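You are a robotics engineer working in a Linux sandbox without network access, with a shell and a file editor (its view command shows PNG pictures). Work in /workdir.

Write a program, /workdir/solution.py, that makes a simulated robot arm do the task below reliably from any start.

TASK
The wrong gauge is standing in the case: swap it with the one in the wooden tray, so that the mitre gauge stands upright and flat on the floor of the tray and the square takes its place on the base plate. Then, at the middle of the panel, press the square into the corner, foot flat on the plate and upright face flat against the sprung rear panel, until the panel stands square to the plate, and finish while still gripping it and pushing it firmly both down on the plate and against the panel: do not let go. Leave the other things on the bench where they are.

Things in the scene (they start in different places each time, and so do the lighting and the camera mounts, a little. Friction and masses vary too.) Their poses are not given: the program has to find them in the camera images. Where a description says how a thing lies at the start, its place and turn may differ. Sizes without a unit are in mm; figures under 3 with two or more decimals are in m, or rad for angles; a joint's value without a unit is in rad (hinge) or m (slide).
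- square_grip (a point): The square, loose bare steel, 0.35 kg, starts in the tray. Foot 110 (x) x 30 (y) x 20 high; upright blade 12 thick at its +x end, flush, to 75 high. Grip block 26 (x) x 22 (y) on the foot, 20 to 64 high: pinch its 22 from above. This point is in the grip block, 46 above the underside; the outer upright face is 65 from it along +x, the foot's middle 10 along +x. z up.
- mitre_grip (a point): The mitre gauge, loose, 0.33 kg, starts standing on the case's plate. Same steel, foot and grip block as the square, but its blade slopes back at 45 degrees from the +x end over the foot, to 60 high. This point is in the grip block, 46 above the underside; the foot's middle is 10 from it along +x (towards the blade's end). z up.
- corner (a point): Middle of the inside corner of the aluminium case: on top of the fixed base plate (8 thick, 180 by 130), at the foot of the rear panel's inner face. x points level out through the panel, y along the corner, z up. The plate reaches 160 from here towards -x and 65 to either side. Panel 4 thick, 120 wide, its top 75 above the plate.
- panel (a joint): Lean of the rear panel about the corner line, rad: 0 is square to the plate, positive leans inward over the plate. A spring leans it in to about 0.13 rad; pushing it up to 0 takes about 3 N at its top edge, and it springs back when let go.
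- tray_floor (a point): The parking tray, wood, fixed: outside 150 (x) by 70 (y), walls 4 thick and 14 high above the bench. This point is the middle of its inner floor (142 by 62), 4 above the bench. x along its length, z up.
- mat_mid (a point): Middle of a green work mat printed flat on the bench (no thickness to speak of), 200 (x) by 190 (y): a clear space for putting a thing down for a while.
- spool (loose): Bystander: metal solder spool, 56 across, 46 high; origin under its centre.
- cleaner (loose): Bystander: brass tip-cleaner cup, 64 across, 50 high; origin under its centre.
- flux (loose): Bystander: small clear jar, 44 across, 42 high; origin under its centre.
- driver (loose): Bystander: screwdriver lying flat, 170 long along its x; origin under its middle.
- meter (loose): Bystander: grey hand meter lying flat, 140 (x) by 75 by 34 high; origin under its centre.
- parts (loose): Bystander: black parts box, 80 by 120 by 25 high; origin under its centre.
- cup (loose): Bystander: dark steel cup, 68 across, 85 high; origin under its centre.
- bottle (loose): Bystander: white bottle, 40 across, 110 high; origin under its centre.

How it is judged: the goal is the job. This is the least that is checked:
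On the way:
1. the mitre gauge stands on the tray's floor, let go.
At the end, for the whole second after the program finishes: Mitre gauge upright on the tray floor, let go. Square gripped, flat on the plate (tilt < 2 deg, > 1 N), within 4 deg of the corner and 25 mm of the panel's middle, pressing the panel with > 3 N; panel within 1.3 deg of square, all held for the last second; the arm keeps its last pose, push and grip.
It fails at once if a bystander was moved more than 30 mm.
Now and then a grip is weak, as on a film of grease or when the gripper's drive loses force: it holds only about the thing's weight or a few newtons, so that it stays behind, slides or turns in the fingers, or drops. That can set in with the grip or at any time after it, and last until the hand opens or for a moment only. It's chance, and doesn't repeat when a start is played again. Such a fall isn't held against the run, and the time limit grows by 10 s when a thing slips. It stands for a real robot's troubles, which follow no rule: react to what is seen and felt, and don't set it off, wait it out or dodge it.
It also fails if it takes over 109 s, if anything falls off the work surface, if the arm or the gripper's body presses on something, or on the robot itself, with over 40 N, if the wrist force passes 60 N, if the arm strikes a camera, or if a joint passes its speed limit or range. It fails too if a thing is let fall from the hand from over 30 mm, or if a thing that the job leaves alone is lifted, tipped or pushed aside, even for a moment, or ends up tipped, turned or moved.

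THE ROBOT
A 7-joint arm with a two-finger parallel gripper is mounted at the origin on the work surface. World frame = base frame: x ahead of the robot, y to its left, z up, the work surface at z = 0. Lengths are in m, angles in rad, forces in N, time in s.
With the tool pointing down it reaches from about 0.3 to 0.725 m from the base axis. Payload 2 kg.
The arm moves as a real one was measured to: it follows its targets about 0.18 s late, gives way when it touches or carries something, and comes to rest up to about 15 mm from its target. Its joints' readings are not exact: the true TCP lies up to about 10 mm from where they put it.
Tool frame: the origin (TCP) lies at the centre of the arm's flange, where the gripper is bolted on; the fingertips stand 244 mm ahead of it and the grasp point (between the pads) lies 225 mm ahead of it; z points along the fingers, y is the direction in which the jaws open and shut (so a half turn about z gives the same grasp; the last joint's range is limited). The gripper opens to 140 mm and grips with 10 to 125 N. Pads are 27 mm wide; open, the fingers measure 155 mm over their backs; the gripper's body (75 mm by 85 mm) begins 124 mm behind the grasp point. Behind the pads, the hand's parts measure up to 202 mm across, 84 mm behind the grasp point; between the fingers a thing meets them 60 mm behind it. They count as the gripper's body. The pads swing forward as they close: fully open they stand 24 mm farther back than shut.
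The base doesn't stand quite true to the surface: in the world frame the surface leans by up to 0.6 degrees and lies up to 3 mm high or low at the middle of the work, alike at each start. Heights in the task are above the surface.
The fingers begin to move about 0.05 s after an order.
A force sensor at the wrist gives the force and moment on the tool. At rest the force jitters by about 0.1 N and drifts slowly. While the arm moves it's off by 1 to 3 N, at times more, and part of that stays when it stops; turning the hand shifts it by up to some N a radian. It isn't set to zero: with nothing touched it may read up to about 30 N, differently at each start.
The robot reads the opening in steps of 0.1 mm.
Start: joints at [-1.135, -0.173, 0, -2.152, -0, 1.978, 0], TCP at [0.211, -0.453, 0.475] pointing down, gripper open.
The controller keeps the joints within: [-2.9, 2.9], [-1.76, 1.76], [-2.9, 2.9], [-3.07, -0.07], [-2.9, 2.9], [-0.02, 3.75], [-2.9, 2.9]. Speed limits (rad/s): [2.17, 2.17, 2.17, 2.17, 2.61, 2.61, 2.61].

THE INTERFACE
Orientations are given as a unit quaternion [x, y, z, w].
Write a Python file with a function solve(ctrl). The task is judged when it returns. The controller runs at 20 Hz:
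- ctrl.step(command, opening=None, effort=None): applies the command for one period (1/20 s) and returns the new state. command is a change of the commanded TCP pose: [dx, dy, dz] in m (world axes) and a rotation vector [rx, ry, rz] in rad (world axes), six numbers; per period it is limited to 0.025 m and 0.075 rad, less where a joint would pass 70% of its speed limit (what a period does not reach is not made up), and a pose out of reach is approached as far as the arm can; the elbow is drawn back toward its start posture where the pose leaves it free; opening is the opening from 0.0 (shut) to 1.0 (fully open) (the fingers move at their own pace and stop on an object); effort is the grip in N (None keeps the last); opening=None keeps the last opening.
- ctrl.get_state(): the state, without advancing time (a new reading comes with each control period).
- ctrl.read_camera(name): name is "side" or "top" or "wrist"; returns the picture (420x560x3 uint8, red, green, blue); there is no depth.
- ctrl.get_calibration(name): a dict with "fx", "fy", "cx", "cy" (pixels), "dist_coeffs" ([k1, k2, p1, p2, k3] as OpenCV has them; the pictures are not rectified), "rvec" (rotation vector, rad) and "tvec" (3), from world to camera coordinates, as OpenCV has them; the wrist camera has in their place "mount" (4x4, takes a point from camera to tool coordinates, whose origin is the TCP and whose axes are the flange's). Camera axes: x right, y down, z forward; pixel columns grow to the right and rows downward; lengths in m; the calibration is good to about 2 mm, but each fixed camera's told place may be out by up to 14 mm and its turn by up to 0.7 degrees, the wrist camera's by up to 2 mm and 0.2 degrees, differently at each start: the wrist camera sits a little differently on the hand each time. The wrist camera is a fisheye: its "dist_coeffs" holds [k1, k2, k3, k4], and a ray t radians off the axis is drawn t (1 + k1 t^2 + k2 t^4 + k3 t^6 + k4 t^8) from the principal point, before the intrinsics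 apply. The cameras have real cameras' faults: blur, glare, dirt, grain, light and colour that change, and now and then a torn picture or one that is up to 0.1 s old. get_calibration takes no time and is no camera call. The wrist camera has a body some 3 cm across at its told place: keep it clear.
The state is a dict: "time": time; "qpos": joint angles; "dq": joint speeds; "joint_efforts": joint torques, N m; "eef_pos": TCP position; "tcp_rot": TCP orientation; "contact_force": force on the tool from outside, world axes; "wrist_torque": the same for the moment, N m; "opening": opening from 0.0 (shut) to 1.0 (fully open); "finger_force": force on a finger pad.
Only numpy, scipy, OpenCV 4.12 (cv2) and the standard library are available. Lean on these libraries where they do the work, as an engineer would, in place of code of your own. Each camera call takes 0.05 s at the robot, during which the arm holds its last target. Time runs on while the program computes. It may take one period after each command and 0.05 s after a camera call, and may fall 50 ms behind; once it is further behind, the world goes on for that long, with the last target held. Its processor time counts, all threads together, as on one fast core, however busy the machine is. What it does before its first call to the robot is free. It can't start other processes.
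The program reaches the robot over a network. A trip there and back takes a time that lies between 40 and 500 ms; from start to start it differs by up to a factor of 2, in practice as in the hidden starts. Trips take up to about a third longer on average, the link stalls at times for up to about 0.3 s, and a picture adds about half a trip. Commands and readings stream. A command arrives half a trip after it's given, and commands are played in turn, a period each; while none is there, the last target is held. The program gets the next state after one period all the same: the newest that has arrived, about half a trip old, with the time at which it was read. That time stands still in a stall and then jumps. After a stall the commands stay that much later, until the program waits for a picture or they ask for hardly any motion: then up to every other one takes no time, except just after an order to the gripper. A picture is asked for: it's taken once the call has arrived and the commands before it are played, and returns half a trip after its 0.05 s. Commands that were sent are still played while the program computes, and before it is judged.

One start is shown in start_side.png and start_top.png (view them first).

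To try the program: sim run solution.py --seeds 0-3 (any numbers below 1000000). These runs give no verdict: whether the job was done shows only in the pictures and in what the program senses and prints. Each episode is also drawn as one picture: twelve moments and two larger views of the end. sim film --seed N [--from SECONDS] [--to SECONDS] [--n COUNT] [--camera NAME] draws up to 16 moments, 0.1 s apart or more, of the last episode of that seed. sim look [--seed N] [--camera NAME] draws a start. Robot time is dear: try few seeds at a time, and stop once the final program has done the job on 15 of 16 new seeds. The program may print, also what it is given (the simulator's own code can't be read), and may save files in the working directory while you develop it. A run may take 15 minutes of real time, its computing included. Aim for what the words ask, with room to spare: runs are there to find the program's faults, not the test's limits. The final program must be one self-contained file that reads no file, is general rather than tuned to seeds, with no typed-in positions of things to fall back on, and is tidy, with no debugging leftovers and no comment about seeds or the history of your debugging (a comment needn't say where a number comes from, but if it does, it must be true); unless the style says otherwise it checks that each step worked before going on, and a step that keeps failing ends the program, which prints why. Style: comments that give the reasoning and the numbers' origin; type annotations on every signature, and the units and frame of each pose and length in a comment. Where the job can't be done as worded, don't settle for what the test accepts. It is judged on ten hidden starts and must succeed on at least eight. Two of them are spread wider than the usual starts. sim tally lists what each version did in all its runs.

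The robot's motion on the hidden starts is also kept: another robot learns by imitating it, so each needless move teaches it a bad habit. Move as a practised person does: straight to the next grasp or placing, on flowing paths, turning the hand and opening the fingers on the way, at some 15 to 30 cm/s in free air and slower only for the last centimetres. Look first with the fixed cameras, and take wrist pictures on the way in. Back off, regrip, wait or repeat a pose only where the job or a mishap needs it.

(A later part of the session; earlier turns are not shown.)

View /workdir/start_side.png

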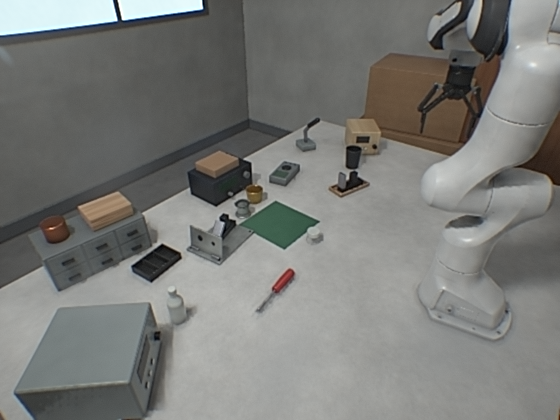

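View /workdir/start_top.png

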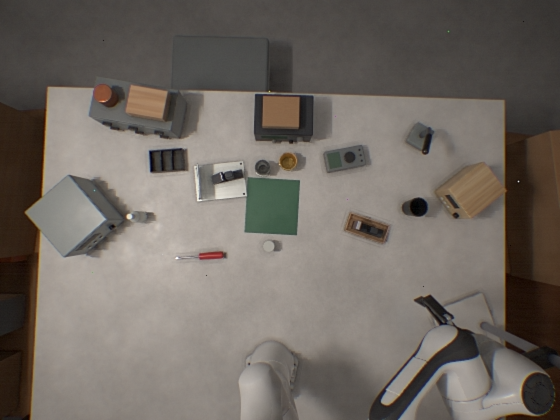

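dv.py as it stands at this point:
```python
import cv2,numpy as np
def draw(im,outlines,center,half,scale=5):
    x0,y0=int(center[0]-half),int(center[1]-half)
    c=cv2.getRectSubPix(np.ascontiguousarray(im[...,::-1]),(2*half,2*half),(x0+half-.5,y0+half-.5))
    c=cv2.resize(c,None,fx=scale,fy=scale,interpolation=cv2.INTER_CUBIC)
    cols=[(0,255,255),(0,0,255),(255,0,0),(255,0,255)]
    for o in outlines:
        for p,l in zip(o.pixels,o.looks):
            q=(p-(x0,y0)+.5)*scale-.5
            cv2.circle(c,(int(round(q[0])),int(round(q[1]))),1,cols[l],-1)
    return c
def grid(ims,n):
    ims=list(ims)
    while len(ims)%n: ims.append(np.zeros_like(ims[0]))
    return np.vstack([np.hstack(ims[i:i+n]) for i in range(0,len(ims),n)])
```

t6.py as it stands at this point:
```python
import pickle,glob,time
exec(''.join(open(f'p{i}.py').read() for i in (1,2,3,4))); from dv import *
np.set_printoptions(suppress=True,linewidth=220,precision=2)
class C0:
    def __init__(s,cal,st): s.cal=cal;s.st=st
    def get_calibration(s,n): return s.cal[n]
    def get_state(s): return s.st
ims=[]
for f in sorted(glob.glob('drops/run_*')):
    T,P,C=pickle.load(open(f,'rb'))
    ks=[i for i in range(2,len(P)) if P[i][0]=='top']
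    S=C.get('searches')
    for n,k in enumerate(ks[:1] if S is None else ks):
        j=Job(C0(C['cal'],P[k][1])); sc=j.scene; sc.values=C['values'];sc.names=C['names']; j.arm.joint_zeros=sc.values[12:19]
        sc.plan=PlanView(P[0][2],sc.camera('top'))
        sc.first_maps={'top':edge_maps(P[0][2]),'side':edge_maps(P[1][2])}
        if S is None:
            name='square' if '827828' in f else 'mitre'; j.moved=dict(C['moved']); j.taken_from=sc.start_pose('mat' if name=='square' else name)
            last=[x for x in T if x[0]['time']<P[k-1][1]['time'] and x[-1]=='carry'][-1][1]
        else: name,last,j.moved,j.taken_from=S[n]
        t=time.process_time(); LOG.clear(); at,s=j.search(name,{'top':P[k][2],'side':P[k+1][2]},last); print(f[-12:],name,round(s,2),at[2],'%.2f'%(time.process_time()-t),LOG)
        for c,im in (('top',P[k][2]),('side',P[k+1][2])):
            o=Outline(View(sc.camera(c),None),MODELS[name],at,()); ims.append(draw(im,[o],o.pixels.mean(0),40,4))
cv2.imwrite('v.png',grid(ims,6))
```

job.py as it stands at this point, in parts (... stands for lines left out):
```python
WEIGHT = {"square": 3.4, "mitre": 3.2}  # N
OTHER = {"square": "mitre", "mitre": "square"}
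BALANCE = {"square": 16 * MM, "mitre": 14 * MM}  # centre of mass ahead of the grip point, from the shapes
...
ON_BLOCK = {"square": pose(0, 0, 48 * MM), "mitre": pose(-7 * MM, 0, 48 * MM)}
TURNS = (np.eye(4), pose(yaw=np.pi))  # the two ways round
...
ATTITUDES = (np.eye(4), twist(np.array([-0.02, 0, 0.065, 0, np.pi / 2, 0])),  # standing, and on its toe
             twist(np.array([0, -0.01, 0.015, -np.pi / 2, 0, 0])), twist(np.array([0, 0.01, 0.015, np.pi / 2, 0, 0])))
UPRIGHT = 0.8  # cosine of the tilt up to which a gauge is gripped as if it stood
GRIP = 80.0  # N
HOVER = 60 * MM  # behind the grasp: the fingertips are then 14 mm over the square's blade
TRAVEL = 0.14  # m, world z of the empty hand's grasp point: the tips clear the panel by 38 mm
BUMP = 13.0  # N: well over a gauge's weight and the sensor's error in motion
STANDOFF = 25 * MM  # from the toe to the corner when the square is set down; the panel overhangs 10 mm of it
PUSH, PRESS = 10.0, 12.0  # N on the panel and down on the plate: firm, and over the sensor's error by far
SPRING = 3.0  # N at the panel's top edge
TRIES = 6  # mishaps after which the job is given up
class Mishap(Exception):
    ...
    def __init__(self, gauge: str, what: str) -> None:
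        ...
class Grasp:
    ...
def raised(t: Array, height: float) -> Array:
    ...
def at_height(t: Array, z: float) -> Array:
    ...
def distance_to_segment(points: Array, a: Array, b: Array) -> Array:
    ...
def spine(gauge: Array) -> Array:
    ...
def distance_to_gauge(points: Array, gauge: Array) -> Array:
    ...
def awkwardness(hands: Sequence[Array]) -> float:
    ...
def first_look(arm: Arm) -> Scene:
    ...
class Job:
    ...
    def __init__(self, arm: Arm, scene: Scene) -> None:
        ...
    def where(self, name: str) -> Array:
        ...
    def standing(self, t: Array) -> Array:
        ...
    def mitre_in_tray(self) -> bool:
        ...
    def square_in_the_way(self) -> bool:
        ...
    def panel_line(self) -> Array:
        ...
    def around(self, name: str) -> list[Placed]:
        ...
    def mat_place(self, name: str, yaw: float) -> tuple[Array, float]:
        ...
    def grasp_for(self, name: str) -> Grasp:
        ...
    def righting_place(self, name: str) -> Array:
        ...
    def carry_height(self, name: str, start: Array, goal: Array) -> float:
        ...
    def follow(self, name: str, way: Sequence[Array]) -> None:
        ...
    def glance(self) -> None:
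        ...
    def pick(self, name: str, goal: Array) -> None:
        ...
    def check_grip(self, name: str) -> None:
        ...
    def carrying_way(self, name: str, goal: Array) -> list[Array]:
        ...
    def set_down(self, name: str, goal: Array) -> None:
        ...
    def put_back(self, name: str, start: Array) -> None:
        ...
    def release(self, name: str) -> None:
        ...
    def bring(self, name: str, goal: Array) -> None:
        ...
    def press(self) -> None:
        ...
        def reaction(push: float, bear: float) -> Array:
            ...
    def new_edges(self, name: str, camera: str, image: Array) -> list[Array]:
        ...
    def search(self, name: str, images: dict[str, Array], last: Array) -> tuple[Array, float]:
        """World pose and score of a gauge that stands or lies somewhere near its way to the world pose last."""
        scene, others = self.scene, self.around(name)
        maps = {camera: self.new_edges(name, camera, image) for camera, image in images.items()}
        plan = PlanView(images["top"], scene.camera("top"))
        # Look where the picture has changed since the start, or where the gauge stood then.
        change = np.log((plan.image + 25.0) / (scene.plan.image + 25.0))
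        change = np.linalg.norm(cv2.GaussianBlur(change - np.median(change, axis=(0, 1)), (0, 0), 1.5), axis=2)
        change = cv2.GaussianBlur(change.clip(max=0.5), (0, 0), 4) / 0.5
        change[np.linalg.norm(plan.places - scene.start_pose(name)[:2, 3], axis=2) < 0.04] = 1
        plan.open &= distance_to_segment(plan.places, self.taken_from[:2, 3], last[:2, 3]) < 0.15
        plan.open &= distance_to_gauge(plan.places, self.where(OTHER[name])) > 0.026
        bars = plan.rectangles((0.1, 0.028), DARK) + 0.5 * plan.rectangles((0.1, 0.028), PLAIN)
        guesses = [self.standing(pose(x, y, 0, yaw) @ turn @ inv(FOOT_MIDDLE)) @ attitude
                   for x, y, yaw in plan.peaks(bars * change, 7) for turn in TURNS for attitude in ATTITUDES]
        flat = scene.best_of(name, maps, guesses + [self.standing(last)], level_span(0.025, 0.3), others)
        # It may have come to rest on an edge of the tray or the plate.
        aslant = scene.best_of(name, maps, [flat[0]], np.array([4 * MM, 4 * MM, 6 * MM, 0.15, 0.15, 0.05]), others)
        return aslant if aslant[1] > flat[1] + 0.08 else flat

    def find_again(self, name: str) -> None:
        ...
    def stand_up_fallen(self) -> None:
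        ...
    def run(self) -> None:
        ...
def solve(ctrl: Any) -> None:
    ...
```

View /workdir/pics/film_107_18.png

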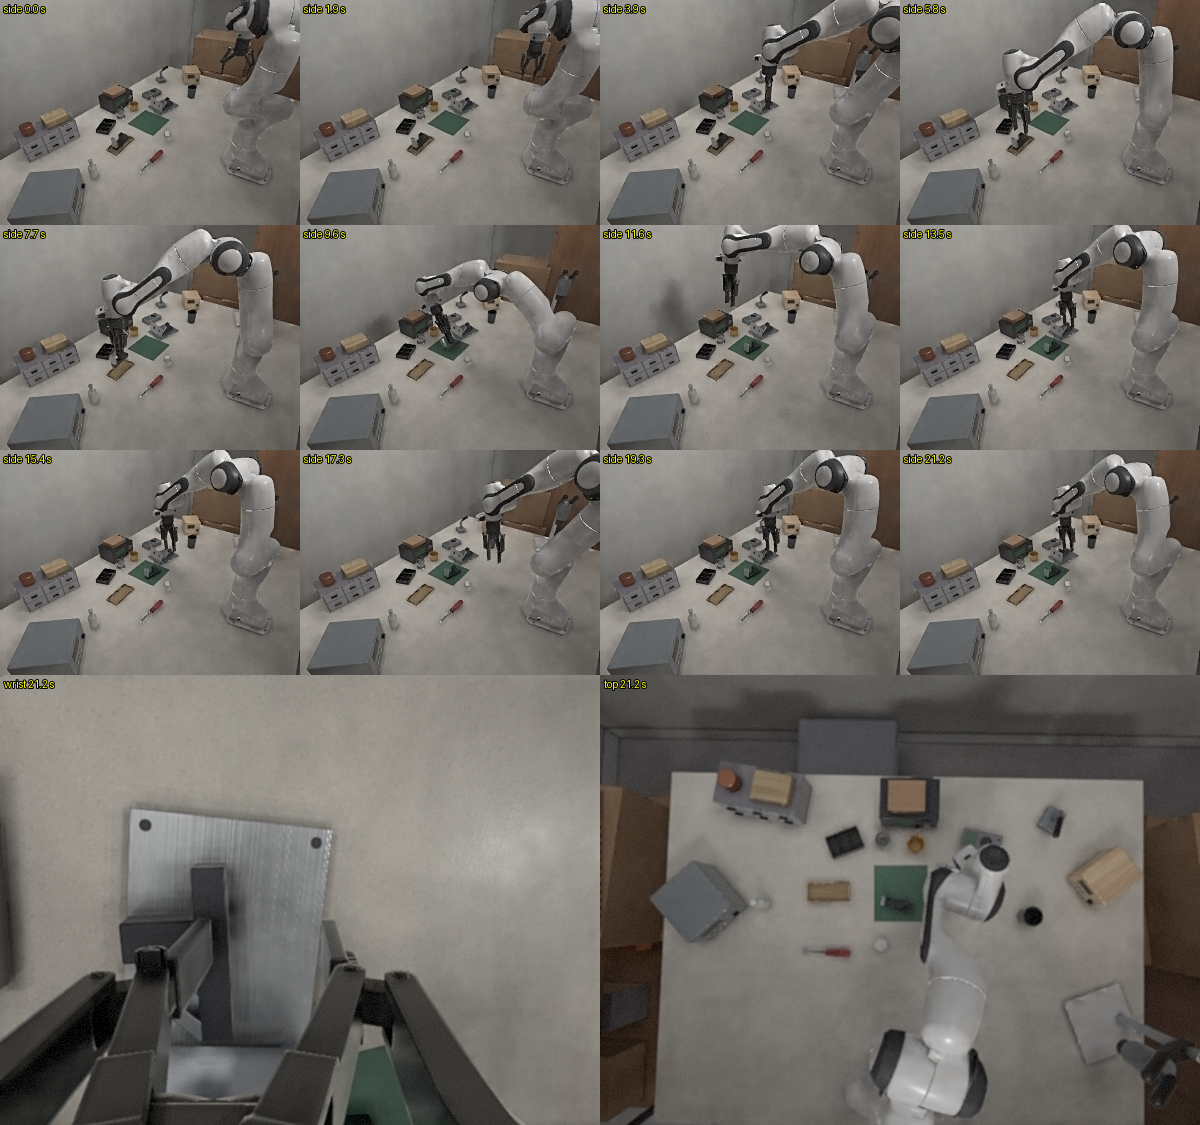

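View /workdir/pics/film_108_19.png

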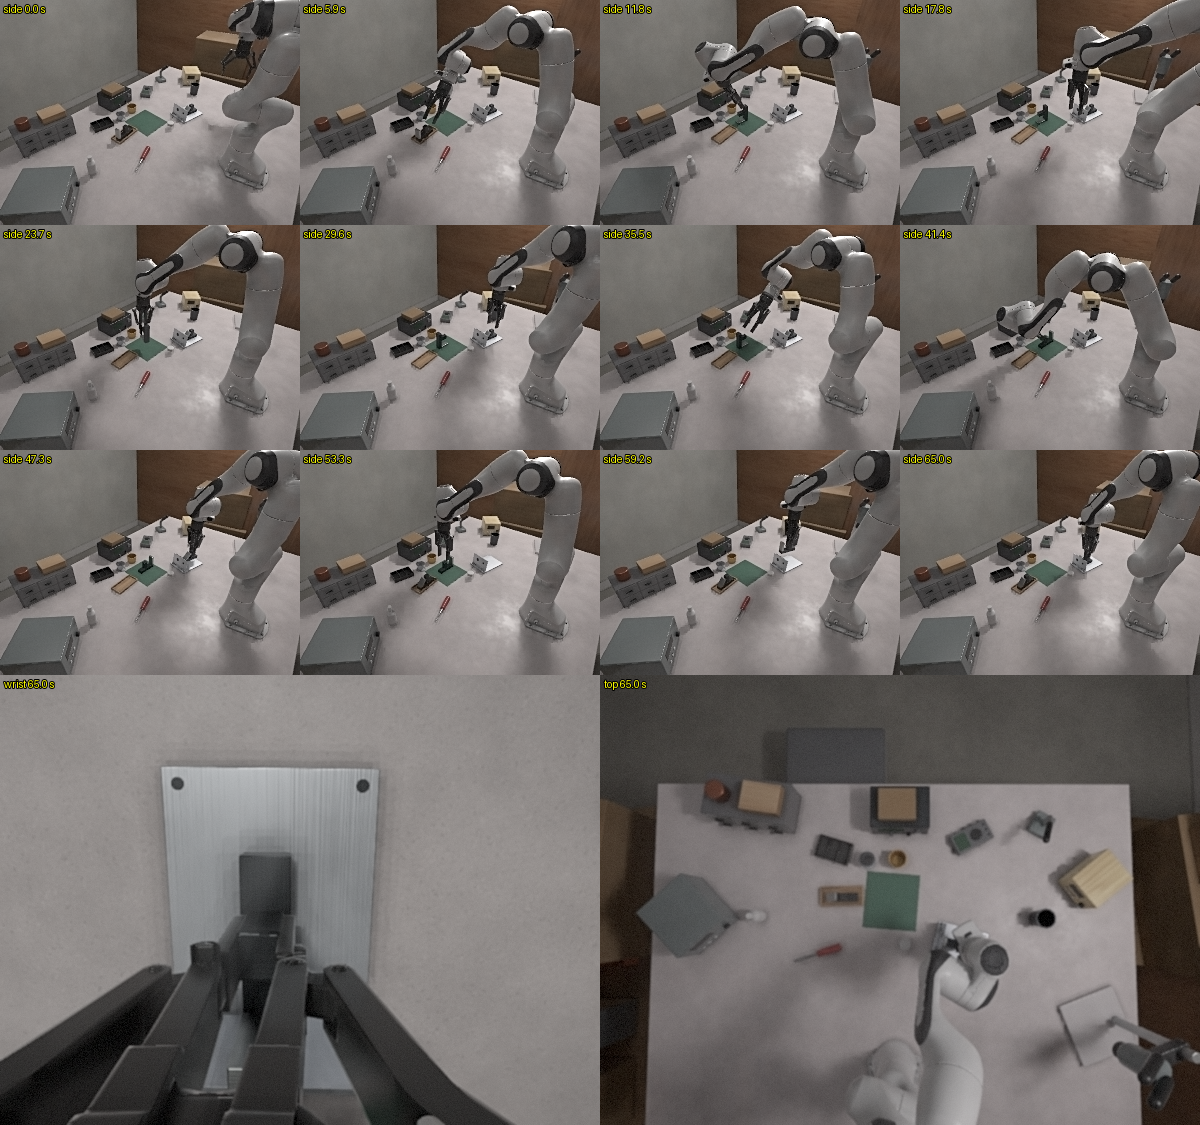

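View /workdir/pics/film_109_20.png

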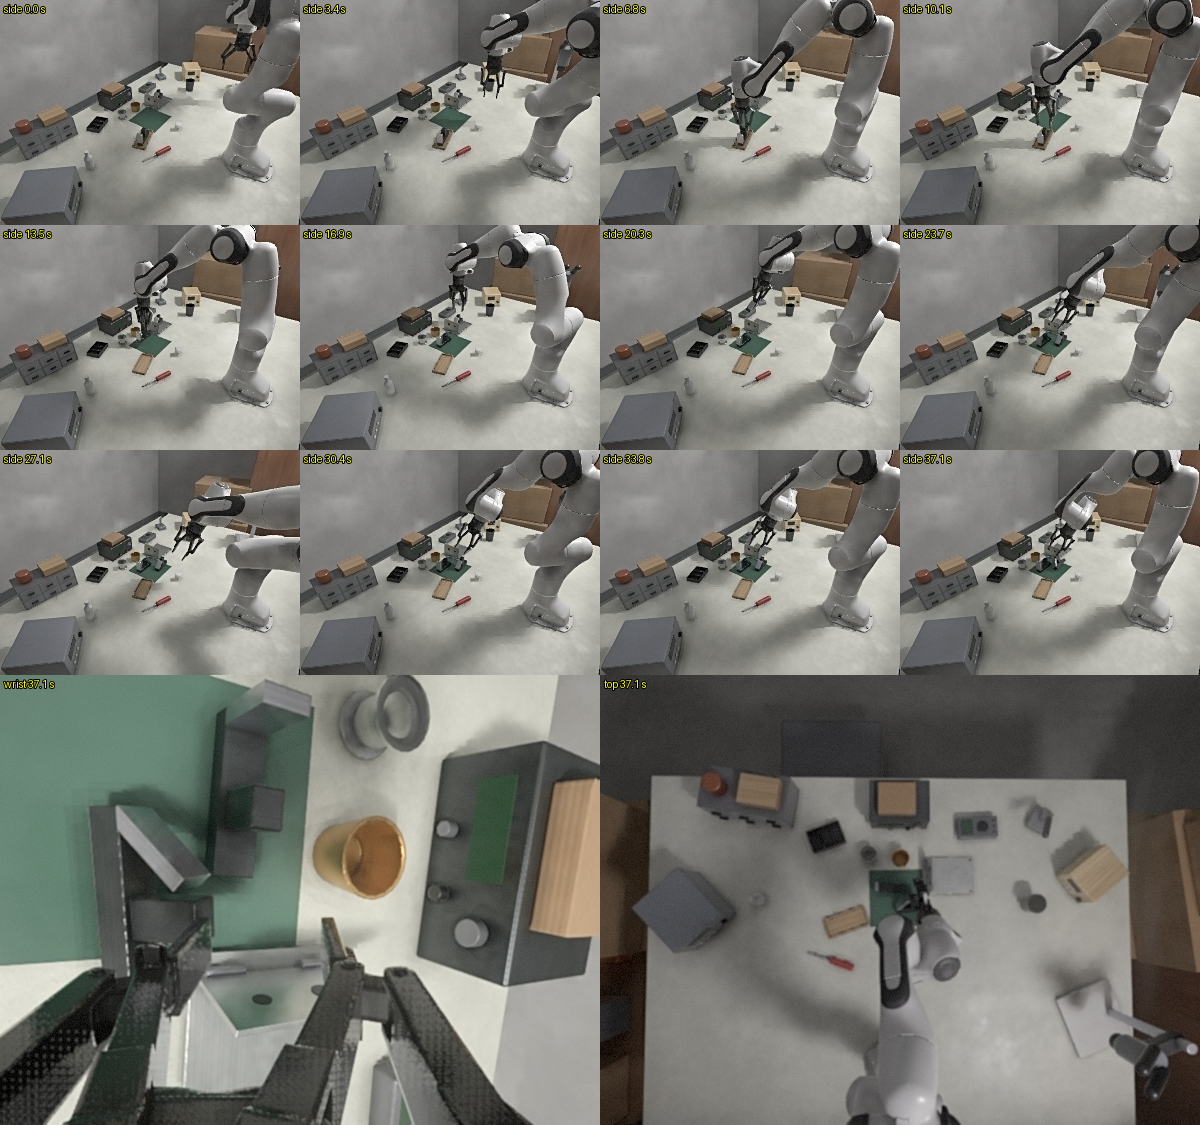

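```bash
cd /workdir && cat > t9.py <<'EOF'
import pickle,glob
exec(open('solution.py').read())
np.set_printoptions(suppress=True,linewidth=220,precision=2)
fs=sorted(glob.glob('data/run_*'))[-3:]
for f,(a,b) in zip((fs[0],fs[2]),((7,13),(19,25))):
    T,P,C=pickle.load(open(f,'rb')); print(f)
    for x in T[::4]:
        if a<x[0]['time']<b: print('%.1f'%x[0]['time'],x[0]['qpos'],np.abs(x[0]['dq']).max().round(2),gap(x[1],x[2]),x[2][:3,3],x[2][:3,2])
EOF
python t9.py; mkdir -p drops2; cp $(ls data/run_* | tail -3) drops2/; ls drops drops2
```

```text
data/run_1799224756359607190.pkl
7.2 [ 0.22  0.36  0.2  -2.   -0.11  2.37 -1.19] 0.07 [-0.   -0.    0.01 -0.    0.    0.  ] [0.55 0.25 0.06] [-0.  0.  1.]
7.3 [ 0.24  0.36  0.19 -2.   -0.1   2.35 -1.19] 0.15 [ 0.    0.    0.04  0.   -0.    0.  ] [0.55 0.25 0.09] [-0.  0.  1.]
7.5 [ 0.25  0.33  0.18 -1.98 -0.09  2.31 -1.2 ] 0.35 [-0.   -0.    0.06  0.    0.01 -0.  ] [0.55 0.24 0.14] [0.01 0.01 1.  ]
7.7 [ 0.26  0.28  0.17 -1.94 -0.07  2.22 -1.21] 0.57 [-0.01 -0.03  0.05 -0.    0.08 -0.03] [0.55 0.22 0.16] [0.08 0.01 1.  ]
8.0 [ 0.26  0.24  0.14 -1.86 -0.04  2.07 -1.24] 0.81 [-0.01 -0.06  0.01 -0.    0.18 -0.08] [0.55 0.17 0.17] [0.22 0.01 0.98]
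8.2 [ 0.23  0.28  0.09 -1.74  0.01  1.88 -1.28] 1.01 [-0.01 -0.07 -0.    0.01  0.22 -0.09] [0.54 0.11 0.17] [ 0.37 -0.02  0.93]
8.4 [ 0.16  0.39  0.05 -1.58  0.04  1.67 -1.33] 1.04 [-0.01 -0.07 -0.    0.03  0.22 -0.09] [0.54 0.06 0.17] [ 0.51 -0.06  0.86]
8.6 [ 0.08  0.55  0.01 -1.36  0.07  1.46 -1.36] 1.2 [-0.01 -0.06 -0.01  0.04  0.2  -0.08] [0.54 0.01 0.16] [ 0.61 -0.12  0.78]
8.8 [-0.    0.73 -0.   -1.13  0.09  1.24 -1.39] 1.1 [-0.   -0.04 -0.03  0.04  0.09 -0.04] [ 0.54 -0.01  0.13] [ 0.66 -0.15  0.74]
9.0 [-0.06  0.88 -0.01 -0.96  0.1   1.14 -1.41] 0.37 [-0.   -0.01 -0.05  0.02  0.03 -0.01] [ 0.54 -0.01  0.09] [ 0.66 -0.15  0.73]
9.1 [-0.07  0.91 -0.01 -0.97  0.1   1.17 -1.42] 0.43 [-0.   -0.   -0.05  0.01  0.02 -0.  ] [ 0.54 -0.01  0.07] [ 0.66 -0.15  0.73]
9.3 [-0.07  0.94 -0.01 -1.02  0.1   1.25 -1.43] 0.24 [-0.   -0.01 -0.01  0.01  0.02 -0.01] [ 0.54 -0.01  0.06] [ 0.66 -0.15  0.73]
9.5 [-0.07  0.95 -0.01 -1.03  0.1   1.28 -1.43] 0.03 [-0.   -0.01  0.    0.01  0.02 -0.  ] [ 0.54 -0.01  0.06] [ 0.66 -0.15  0.73]
9.8 [-0.07  0.95 -0.01 -1.03  0.1   1.28 -1.43] 0.0 [-0.   -0.01  0.    0.01  0.02 -0.  ] [ 0.54 -0.01  0.06] [ 0.66 -0.15  0.73]
9.9 [-0.07  0.95 -0.01 -1.03  0.1   1.27 -1.43] 0.03 [-0.   -0.01  0.    0.01  0.02 -0.  ] [ 0.54 -0.01  0.06] [ 0.66 -0.15  0.73]
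10.2 [-0.07  0.95 -0.01 -1.03  0.1   1.26 -1.43] 0.05 [ 0.01 -0.01  0.    0.01  0.01 -0.  ] [ 0.54 -0.01  0.07] [ 0.66 -0.15  0.73]
10.4 [-0.08  0.98 -0.01 -0.97  0.1   1.22 -1.43] 0.68 [ 0.02 -0.01  0.02  0.   -0.01 -0.  ] [ 0.56 -0.02  0.09] [ 0.66 -0.15  0.74]
10.6 [-0.09  1.07  0.   -0.79  0.1   1.12 -1.43] 1.05 [ 0.02 -0.01  0.04 -0.03 -0.1  -0.01] [ 0.57 -0.02  0.12] [ 0.59 -0.13  0.8 ]
10.8 [-0.09  1.1   0.01 -0.7   0.09  1.1  -1.43] 0.35 [-0.   -0.    0.05 -0.06 -0.22 -0.01] [ 0.56 -0.02  0.13] [ 0.45 -0.1   0.89]
10.9 [-0.09  1.03  0.01 -0.76  0.08  1.22 -1.43] 0.8 [-0.06  0.01  0.05 -0.08 -0.28 -0.  ] [ 0.54 -0.01  0.14] [ 0.29 -0.06  0.95]
11.2 [-0.08  0.85  0.01 -0.96  0.07  1.41 -1.43] 0.98 [-0.11  0.01  0.03 -0.09 -0.27 -0.  ] [ 0.52 -0.01  0.15] [ 0.13 -0.03  0.99]
11.3 [-0.07  0.66  0.01 -1.13  0.07  1.61 -1.42] 1.07 [-0.17  0.01 -0.02 -0.08 -0.16 -0.01] [ 0.51 -0.01  0.16] [ 0.03 -0.    1.  ]
11.6 [-0.06  0.44  0.01 -1.33  0.06  1.82 -1.42] 1.03 [-0.2   0.01 -0.09 -0.06  0.04 -0.01] [ 0.51 -0.01  0.16] [0. 0. 1.]
11.8 [-0.05  0.29  0.01 -1.55  0.05  1.93 -1.41] 1.27 [-0.17  0.01 -0.1  -0.06  0.07 -0.01] [ 0.51 -0.01  0.16] [-0.  0.  1.]
11.9 [-0.05  0.25  0.01 -1.81  0.05  1.97 -1.41] 1.42 [-0.08  0.   -0.01 -0.06 -0.1  -0.  ] [ 0.51 -0.01  0.16] [-0.  0.  1.]
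12.4 [-0.05  0.24  0.01 -2.04  0.04  2.02 -1.41] 0.09 [ 0.01 -0.01  0.07 -0.06 -0.27 -0.01] [ 0.51 -0.01  0.16] [-0.  0.  1.]
12.7 [-0.05  0.22  0.01 -2.05  0.03  2.04 -1.41] 0.33 [ 0.01 -0.03  0.07 -0.04 -0.24 -0.  ] [ 0.51 -0.03  0.16] [-0.  0.  1.]
12.8 [-0.05  0.17  0.   -2.1   0.01  2.1  -1.41] 0.23 [ 0.01 -0.06  0.05 -0.02 -0.18  0.01] [ 0.52 -0.08  0.15] [-0.  0.  1.]
data/run_1799224847806490326.pkl
19.1 [-0.31  0.57 -0.07 -1.64  0.04  2.21  1.  ] 0.02 [ 0.   -0.    0.02 -0.    0.   -0.01] [ 0.64 -0.24  0.07] [-0.  0.  1.]
19.3 [-0.31  0.57 -0.06 -1.63  0.04  2.2   1.  ] 0.12 [ 0.   -0.    0.05 -0.01 -0.   -0.01] [ 0.64 -0.24  0.11] [-0.  0.  1.]
19.5 [-0.31  0.55 -0.06 -1.61  0.04  2.16  1.01] 0.31 [-0.01  0.01  0.07 -0.   -0.03 -0.01] [ 0.64 -0.23  0.15] [-0.03 -0.    1.  ]
19.7 [-0.31  0.5  -0.06 -1.58  0.04  2.09  1.02] 0.39 [-0.03  0.03  0.05  0.01 -0.11 -0.03] [ 0.62 -0.21  0.17] [-0.12 -0.02  0.99]
19.9 [-0.32  0.38 -0.05 -1.67  0.05  2.1   1.03] 0.96 [-0.05  0.06  0.01  0.03 -0.21 -0.05] [ 0.58 -0.17  0.17] [-0.26 -0.03  0.97]
20.1 [-0.32  0.21 -0.03 -1.89  0.1   2.25  1.03] 1.26 [-0.07  0.08 -0.02  0.03 -0.25 -0.06] [ 0.55 -0.12  0.17] [-0.4  -0.03  0.92]
20.3 [-0.31  0.01  0.   -2.15  0.2   2.48  1.01] 1.33 [-0.1   0.08 -0.04  0.03 -0.21 -0.06] [ 0.52 -0.08  0.17] [-0.53 -0.02  0.85]
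20.5 [-0.25 -0.16  0.02 -2.42  0.36  2.72  0.96] 1.44 [-0.11  0.07 -0.06  0.02 -0.18 -0.07] [ 0.49 -0.05  0.16] [-0.63 -0.01  0.77]
20.6 [-0.1  -0.29 -0.01 -2.68  0.56  2.95  0.87] 1.49 [-0.08  0.04 -0.07 -0.   -0.15 -0.06] [ 0.47 -0.03  0.13] [-0.68 -0.    0.74]
20.9 [ 0.22 -0.36 -0.2  -2.9   0.74  3.21  0.79] 1.39 [-0.03  0.01 -0.07 -0.01 -0.12 -0.04] [ 0.47 -0.03  0.09] [-0.68 -0.    0.73]
21.1 [ 0.47 -0.33 -0.46 -2.94  0.74  3.35  0.79] 1.52 [-0.02  0.03 -0.06 -0.01 -0.11  0.02] [ 0.47 -0.03  0.07] [-0.68 -0.    0.73]
21.3 [ 0.7  -0.28 -0.74 -2.95  0.6   3.44  0.85] 0.5 [-0.01  0.04 -0.05  0.03 -0.12  0.01] [ 0.47 -0.03  0.06] [-0.68 -0.    0.73]
21.4 [ 0.78 -0.28 -0.86 -2.96  0.53  3.46  0.87] 0.94 [-0.01  0.04 -0.04  0.03 -0.12 -0.  ] [ 0.47 -0.03  0.06] [-0.68 -0.    0.73]
21.6 [ 0.85 -0.28 -0.94 -2.97  0.48  3.47  0.89] 0.22 [-0.01  0.04 -0.04  0.03 -0.12 -0.01] [ 0.47 -0.03  0.06] [-0.68 -0.    0.73]
21.8 [ 0.94 -0.28 -1.03 -2.98  0.43  3.52  0.93] 0.83 [-0.01  0.04 -0.03  0.03 -0.11 -0.01] [ 0.47 -0.03  0.06] [-0.68 -0.    0.73]
22.1 [ 1.12 -0.28 -1.22 -3.01  0.34  3.62  1.01] 0.44 [-0.02  0.03 -0.02  0.01 -0.08 -0.01] [ 0.46 -0.03  0.07] [-0.68 -0.    0.73]
22.3 [ 1.14 -0.31 -1.25 -3.04  0.35  3.64  1.  ] 0.56 [-0.03  0.02  0.01 -0.01 -0.06 -0.01] [ 0.44 -0.03  0.1 ] [-0.66 -0.    0.75]
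22.5 [ 1.16 -0.42 -1.21 -3.05  0.61  3.68  0.78] 1.67 [-0.02  0.03  0.03 -0.01  0.06  0.02] [ 0.44 -0.03  0.12] [-0.58 -0.    0.82]
22.7 [ 1.06 -0.5  -1.03 -3.04  0.89  3.62  0.57] 1.44 [ 0.01  0.02  0.04 -0.04  0.2   0.01] [ 0.45 -0.03  0.14] [-0.43 -0.    0.9 ]
22.9 [ 0.83 -0.49 -0.76 -2.98  1.08  3.47  0.44] 1.44 [ 0.02  0.02  0.03 -0.06  0.39  0.01] [ 0.47 -0.03  0.15] [-0.26  0.    0.97]
23.1 [ 0.52 -0.47 -0.46 -2.95  1.1   3.32  0.44] 1.51 [ 0.02  0.02  0.01 -0.06  0.58 -0.01] [ 0.49 -0.03  0.15] [-0.1   0.    0.99]
23.3 [ 0.23 -0.45 -0.19 -2.93  1.05  3.18  0.51] 1.23 [ 0.02  0.02 -0.   -0.07  0.65 -0.02] [ 0.5  -0.03  0.16] [-0.02  0.    1.  ]
23.5 [ 0.04 -0.36 -0.07 -2.81  0.89  3.01  0.66] 1.19 [-0.01  0.01 -0.01 -0.11  0.6  -0.02] [ 0.5  -0.03  0.16] [-0.  0.  1.]
23.6 [-0.04 -0.3  -0.02 -2.76  0.75  2.96  0.78] 1.26 [-0.01  0.02  0.   -0.11  0.55 -0.02] [ 0.5  -0.03  0.16] [-0.  0.  1.]
24.4 [-0.11 -0.24  0.03 -2.73  0.6   2.91  0.93] 0.01 [-0.01  0.02  0.03 -0.1   0.46 -0.  ] [ 0.5  -0.03  0.16] [-0.  0.  1.]
24.6 [-0.11 -0.24  0.03 -2.73  0.6   2.91  0.93] 0.0 [-0.02  0.02  0.03 -0.1   0.46 -0.  ] [ 0.5  -0.03  0.16] [-0.  0.  1.]
24.8 [-0.14 -0.24  0.05 -2.72  0.51  2.88  1.  ] 0.43 [-0.05  0.02  0.03 -0.08  0.43 -0.01] [ 0.47 -0.03  0.16] [-0.  0.  1.]
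drops:
run_1799223809140800776.pkl
run_1799223827828152423.pkl
run_1799223858308148701.pkl

drops2:
run_1799224756359607190.pkl
run_1799224814706555674.pkl
run_1799224847806490326.pkl
```

```bash
cd /workdir && cat > t6.py <<'EOF'
import pickle,glob,time
exec(open('solution.py').read()); from dv import *
np.set_printoptions(suppress=True,linewidth=220,precision=2)
class C0:
    def __init__(s,st): s.st=st
    def get_state(s): return s.st
ims=[]
for f in sorted(glob.glob('drops/run_*'))+sorted(glob.glob('drops2/run_*')):
    T,P,C=pickle.load(open(f,'rb'))
    ks=[i for i in range(2,len(P)) if P[i][0]=='top']
    S=C.get('searches')
    for n,k in enumerate(ks[:1] if S is None else ks):
        sc=Scene({c:C['cal'][c] for c in Scene.CAMERAS},{'top':P[0][2],'side':P[1][2]})
        j=Job(Arm(C0(P[k][1])),sc); sc.values=C['values'];sc.names=C['names']; j.arm.joint_zeros=sc.values[12:19]
        sc.plan=PlanView(P[0][2],sc.camera('top'))
        if S is None:
            name='square' if '827828' in f else 'mitre'; j.moved=dict(C['moved']); j.taken_from=sc.start_pose('mat' if name=='square' else name)
            last=[x for x in T if x[0]['time']<P[k-1][1]['time'] and x[-1]=='carry'][-1][1]
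        else: name,last,j.moved,j.taken_from=S[n][:4]
        t=time.process_time(); at,s=j.search(name,{'top':P[k][2],'side':P[k+1][2]},last); print(f[-12:],name,round(s,2),at[2,:3],at[:3,3]*1e3,'%.2f'%(time.process_time()-t))
        for c,im in (('top',P[k][2]),('side',P[k+1][2])):
            o=Outline(View(sc.camera(c),None),MODELS[name],at,()); ims.append(draw(im,[o],o.pixels.mean(0),40,3))
cv2.imwrite('v.png',grid(ims,6))
EOF
OMP_NUM_THREADS=1 python t6.py
```

View /workdir/v.png

```text
40800776.pkl mitre 0.83 [ 0.16 -0.99  0.04] [466.8  106.17  19.21] 0.77
28152423.pkl square 0.8 [0. 0. 1.] [470.33 134.29   9.82] 0.73
08148701.pkl mitre 0.61 [ 0. -0.  1.] [514.18  43.78   1.28] 0.70
59607190.pkl mitre 0.85 [-0. -0.  1.] [ 547.64 -205.02    9.8 ] 0.63
06555674.pkl square 0.86 [-1.  0. -0.] [565.33  -8.21  65.47] 0.71
06555674.pkl square 0.91 [-1. -0.  0.] [580.12  57.83  65.26] 0.66
06490326.pkl mitre 0.47 [-1. -0.  0.] [ 565.3  -110.96   74.87] 0.80
06490326.pkl mitre 0.26 [-0.  0.  1.] [344.38 -50.89   1.48] 0.82
```

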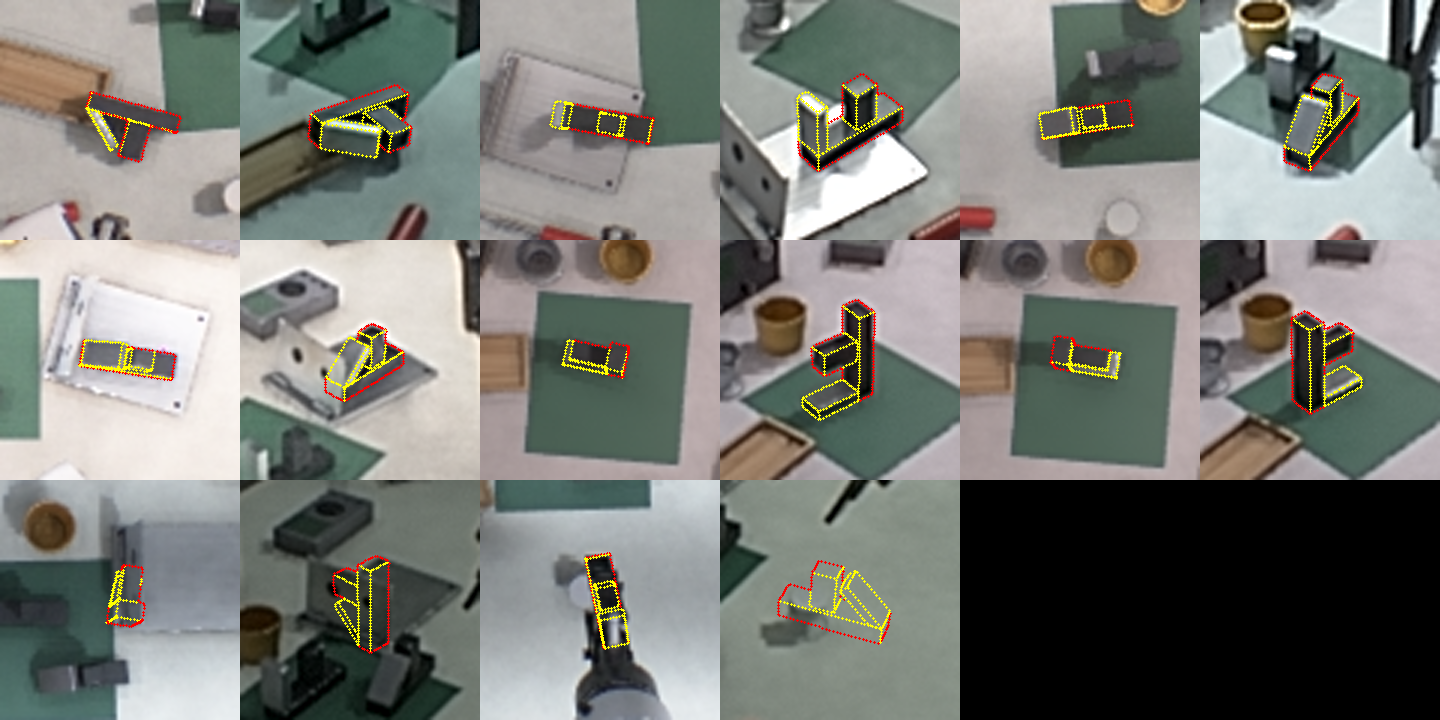

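```bash
cd /workdir && cat > t10.py <<'EOF'
import pickle,glob,time,sys
exec(open('solution.py').read()); from dv import *
np.set_printoptions(suppress=True,linewidth=220,precision=2)
class C0:
    def __init__(s,st): s.st=st
    def get_state(s): return s.st
rng=np.random.default_rng(0); ims=[]
for f in sorted(glob.glob('drops/run_*'))+sorted(glob.glob('drops2/run_*')):
    T,P,C=pickle.load(open(f,'rb'))
    ks=[i for i in range(2,len(P)) if P[i][0]=='top']
    S=C.get('searches')
    for n,k in enumerate(ks[:1] if S is None else ks):
      out=[]
      for rep in range(6):
        sc=Scene({c:C['cal'][c] for c in Scene.CAMERAS},{'top':P[0][2],'side':P[1][2]})
        j=Job(Arm(C0(P[k][1])),sc); sc.values=C['values'].copy(); sc.values[:2]+=rng.normal(0,.0015,2);sc.names=C['names']; j.arm.joint_zeros=sc.values[12:19]
        sc.plan=PlanView(P[0][2],sc.camera('top'))
        if S is None:
            name='square' if '827828' in f else 'mitre'; j.moved=dict(C['moved']); j.taken_from=sc.start_pose('mat' if name=='square' else name)
            last=[x for x in T if x[0]['time']<P[k-1][1]['time'] and x[-1]=='carry'][-1][1]
        else: name,last,j.moved,j.taken_from=S[n][:4]
        last=nudged(last,rng.normal(0,1,6)*(.03,.03,0,0,0,.2))
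        t=time.process_time(); at,s=j.search(name,{'top':P[k][2],'side':P[k+1][2]},last); t=time.process_time()-t
        out.append('%.2f/%.1f/%d,%d'%(s,at[2,2],*(at[:2,3]*1e3)))
      print(f[-12:],name,'%.1fs'%t,*out)
      ims+= [P[0][2][100:300,160:440,::-1],P[k][2][100:300,160:440,::-1]]
cv2.imwrite('v.png',grid(ims,4))
EOF
OMP_NUM_THREADS=1 python t10.py
```

View /workdir/v.png

```text
40800776.pkl mitre 0.8s 0.87/-0.0/467,105 0.86/-0.0/466,104 0.87/-0.0/466,104 0.87/-0.0/467,105 0.86/-0.0/466,106 0.83/0.1/464,108
28152423.pkl square 0.8s 0.77/1.0/471,134 0.77/1.0/470,134 0.80/1.0/470,134 0.78/1.0/471,133 0.80/1.0/470,134 0.76/1.0/469,135
08148701.pkl mitre 0.9s 0.61/1.0/514,43 0.61/1.0/514,42 0.61/1.0/513,44 0.60/1.0/514,44 0.60/1.0/513,43 0.60/1.0/515,44
59607190.pkl mitre 0.8s 0.85/1.0/547,-205 0.86/1.0/546,-204 0.87/1.0/548,-205 0.83/1.0/549,-205 0.86/1.0/545,-203 0.86/1.0/546,-204
06555674.pkl square 0.9s 0.86/-0.0/566,-8 0.85/-0.0/564,-8 0.84/-0.0/563,-7 0.86/-0.0/565,-8 0.84/-0.0/564,-7 0.55/1.0/577,56
06555674.pkl square 0.8s 0.90/0.0/580,57 0.88/0.0/580,57 0.91/0.0/579,58 0.91/0.0/579,58 0.87/0.0/580,57 0.90/0.0/580,57
06490326.pkl mitre 0.8s 0.81/1.0/502,-73 0.48/0.0/565,-111 0.83/1.0/502,-72 0.30/0.0/635,-115 0.47/0.0/565,-111 0.84/1.0/502,-72
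06490326.pkl mitre 1.0s 0.30/1.0/516,-74 0.33/0.0/448,120 0.24/-0.0/689,-230 0.24/-0.0/688,-228 0.77/1.0/501,-68 0.32/0.0/456,109
```

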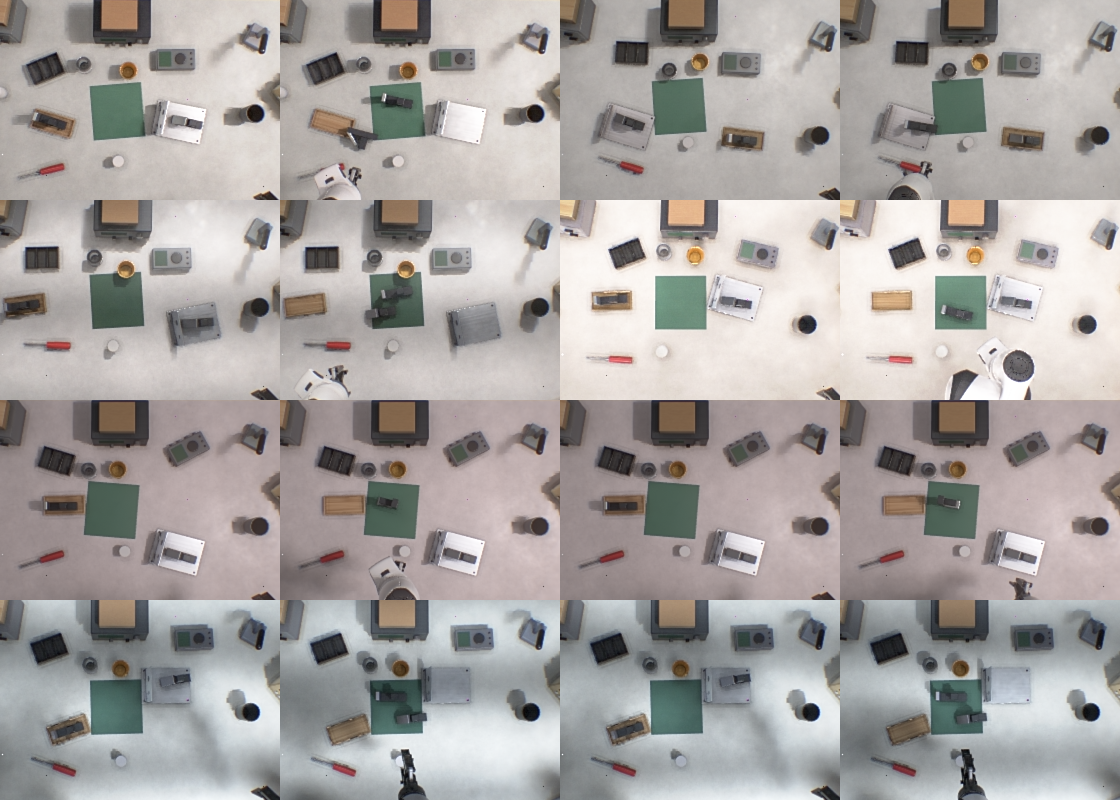

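```bash
cd /workdir && cat > t11.py <<'EOF'
src=open('t10.py').read().replace("sorted(glob.glob('drops/run_*'))+sorted(glob.glob('drops2/run_*'))","sorted(glob.glob('drops2/run_*'))[2:]").replace('range(6)','range(2)').replace("rng=np","""
_p=PlanView.peaks
def pk(s,sc,n):
    r=_p(s,sc,n); print(np.array(r).round(3).tolist()); global M; M=(sc.max(0)*s.open); return r
PlanView.peaks=pk
rng=np""")
exec(src)
print(last[:3,3],j.taken_from[:3,3])
pl=PlanView(P[k][2],sc.camera('top'))
cv2.imwrite('v.png',cv2.resize(np.hstack([pl.image[80:240,30:140,::-1],np.dstack([(M/M.max()*255).clip(0,255).astype(np.uint8)[80:240,30:140]]*3)]),None,fx=4,fy=4))
EOF
OMP_NUM_THREADS=1 python t11.py
```

View /workdir/v.png

```text
[[0.64, -0.108, 0.0], [0.52, 0.068, 0.0], [0.556, 0.072, 0.126], [0.64, -0.124, 0.0], [0.492, 0.068, 0.0], [0.612, -0.124, 0.0], [0.644, -0.272, 0.0]]
[[0.64, -0.108, 0.0], [0.34, -0.056, 0.251], [0.52, 0.064, 0.0], [0.556, 0.072, 0.126], [0.492, 0.064, 0.0], [0.64, -0.128, 0.0], [0.612, -0.128, 0.0]]
06490326.pkl mitre 0.9s 0.47/0.0/565,-111 0.45/0.0/565,-112
[[0.564, -0.24, 1.508], [0.68, -0.236, 1.508], [0.632, -0.056, 1.634], [0.644, -0.272, 0.0], [0.564, -0.204, 1.634], [0.68, -0.204, 1.508], [0.38, -0.044, 0.251]]
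[[0.34, -0.056, 0.251], [0.632, -0.056, 1.634], [0.564, -0.24, 1.508], [0.68, -0.236, 1.508], [0.644, -0.272, 0.0], [0.6, -0.088, 0.0], [0.564, -0.2, 1.634]]
06490326.pkl mitre 1.0s 0.24/-0.0/689,-230 0.83/1.0/502,-73
[ 0.48 -0.05  0.07] [ 0.64 -0.23  0.01]
```

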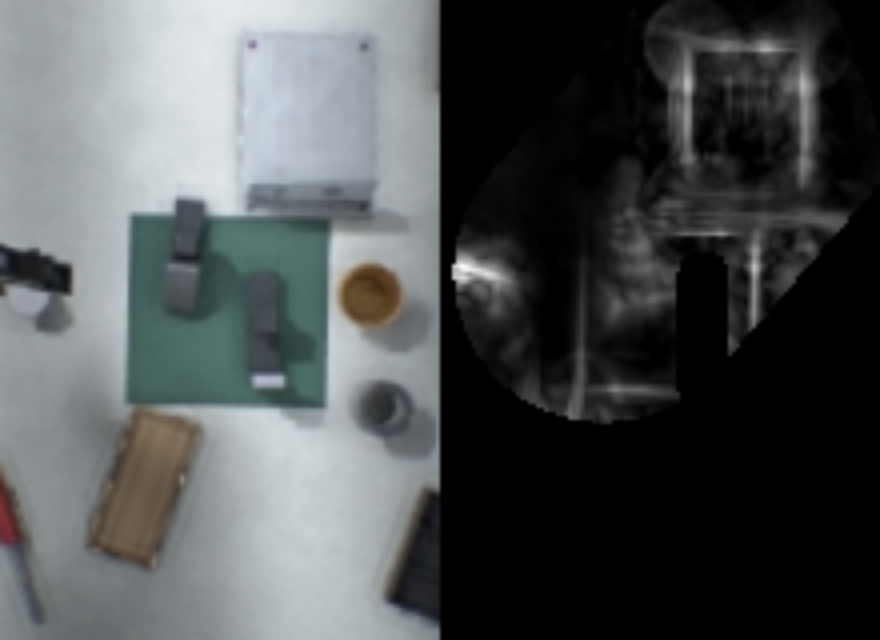

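```bash
cd /workdir && python - <<'EOF'
s=open('job.py').read()
a=s[s.index("        # Look where the picture has changed"):s.index("        # It may have come to rest on an edge")]
b='''        fixed = np.all([distance_to_gauge(plan.places, scene.start_pose(gauge)) > 0.035 for gauge in WEIGHT], axis=0)
        plan.maps = [now - fixed[..., None] * first for now, first in zip(plan.maps, scene.plan.maps)]
        plan.open &= distance_to_segment(plan.places, self.taken_from[:2, 3], last[:2, 3]) < 0.15
        plan.open &= distance_to_gauge(plan.places, self.where(OTHER[name])) > 0.026
        bars = plan.rectangles((0.1, 0.028), DARK) + 0.5 * plan.rectangles((0.1, 0.028), PLAIN)

        def best_about(middles: Iterable[Array]) -> tuple[Array, float]:
            """The best fit in any attitude, with the gauge's middle near one of these world poses."""
            guesses = [self.standing(middle @ turn @ inv(FOOT_MIDDLE)) @ attitude
                       for middle in middles for turn in TURNS for attitude in ATTITUDES]
            return scene.best_of(name, maps, guesses, level_span(0.025, 0.3), others)

        flat = best_about([last @ FOOT_MIDDLE] + [pose(x, y, 0, yaw) for x, y, yaw in plan.peaks(bars, 7)])
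        # A fit in the wrong attitude still overlaps the gauge, so look again all round it.
        x, y = apply(flat[0], np.array([0.01, 0, 0.03]))[:2]
        along = flat[0][:2, 0 if abs(flat[0][2, 0]) < 0.7 else 2]
        middle = pose(x, y, 0, np.arctan2(along[1], along[0]))
        flat = max(flat, best_about(middle @ pose(shift) for shift in (-0.03, 0, 0.03)), key=itemgetter(1))
'''
s=s.replace(a,b); open('job.py','w').write(s)
EOF
python build.py; OMP_NUM_THREADS=1 python t10.py
```

```text
40800776.pkl mitre 1.5s 0.87/-0.0/466,105 0.86/-0.0/466,104 0.87/-0.0/466,105 0.87/-0.0/467,105 0.86/-0.0/466,106 0.86/0.0/464,108
28152423.pkl square 1.5s 0.77/1.0/471,134 0.80/1.0/470,134 0.80/1.0/470,134 0.78/1.0/471,133 0.79/1.0/470,134 0.80/1.0/469,135
08148701.pkl mitre 1.4s 0.61/1.0/514,43 0.61/1.0/514,42 0.61/1.0/514,44 0.61/1.0/514,44 0.60/1.0/514,43 0.60/1.0/515,44
59607190.pkl mitre 1.5s 0.85/1.0/547,-205 0.86/1.0/546,-204 0.87/1.0/548,-205 0.85/1.0/549,-204 0.86/1.0/545,-203 0.86/1.0/546,-204
06555674.pkl square 1.4s 0.86/-0.0/566,-8 0.85/-0.0/565,-8 0.85/-0.0/564,-7 0.86/-0.0/565,-8 0.85/-0.0/564,-7 0.84/-0.0/565,-6
06555674.pkl square 1.6s 0.90/0.0/580,57 0.88/0.0/580,56 0.91/0.0/579,58 0.92/0.0/579,58 0.87/0.0/579,56 0.90/0.0/580,57
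06490326.pkl mitre 1.6s 0.82/1.0/502,-74 0.83/1.0/502,-72 0.83/1.0/502,-72 0.84/1.0/503,-73 0.85/1.0/502,-72 0.84/1.0/502,-72
06490326.pkl mitre 1.3s 0.86/1.0/502,-72 0.87/1.0/502,-73 0.86/1.0/502,-72 0.82/1.0/501,-73 0.83/1.0/502,-74 0.82/1.0/503,-74
```

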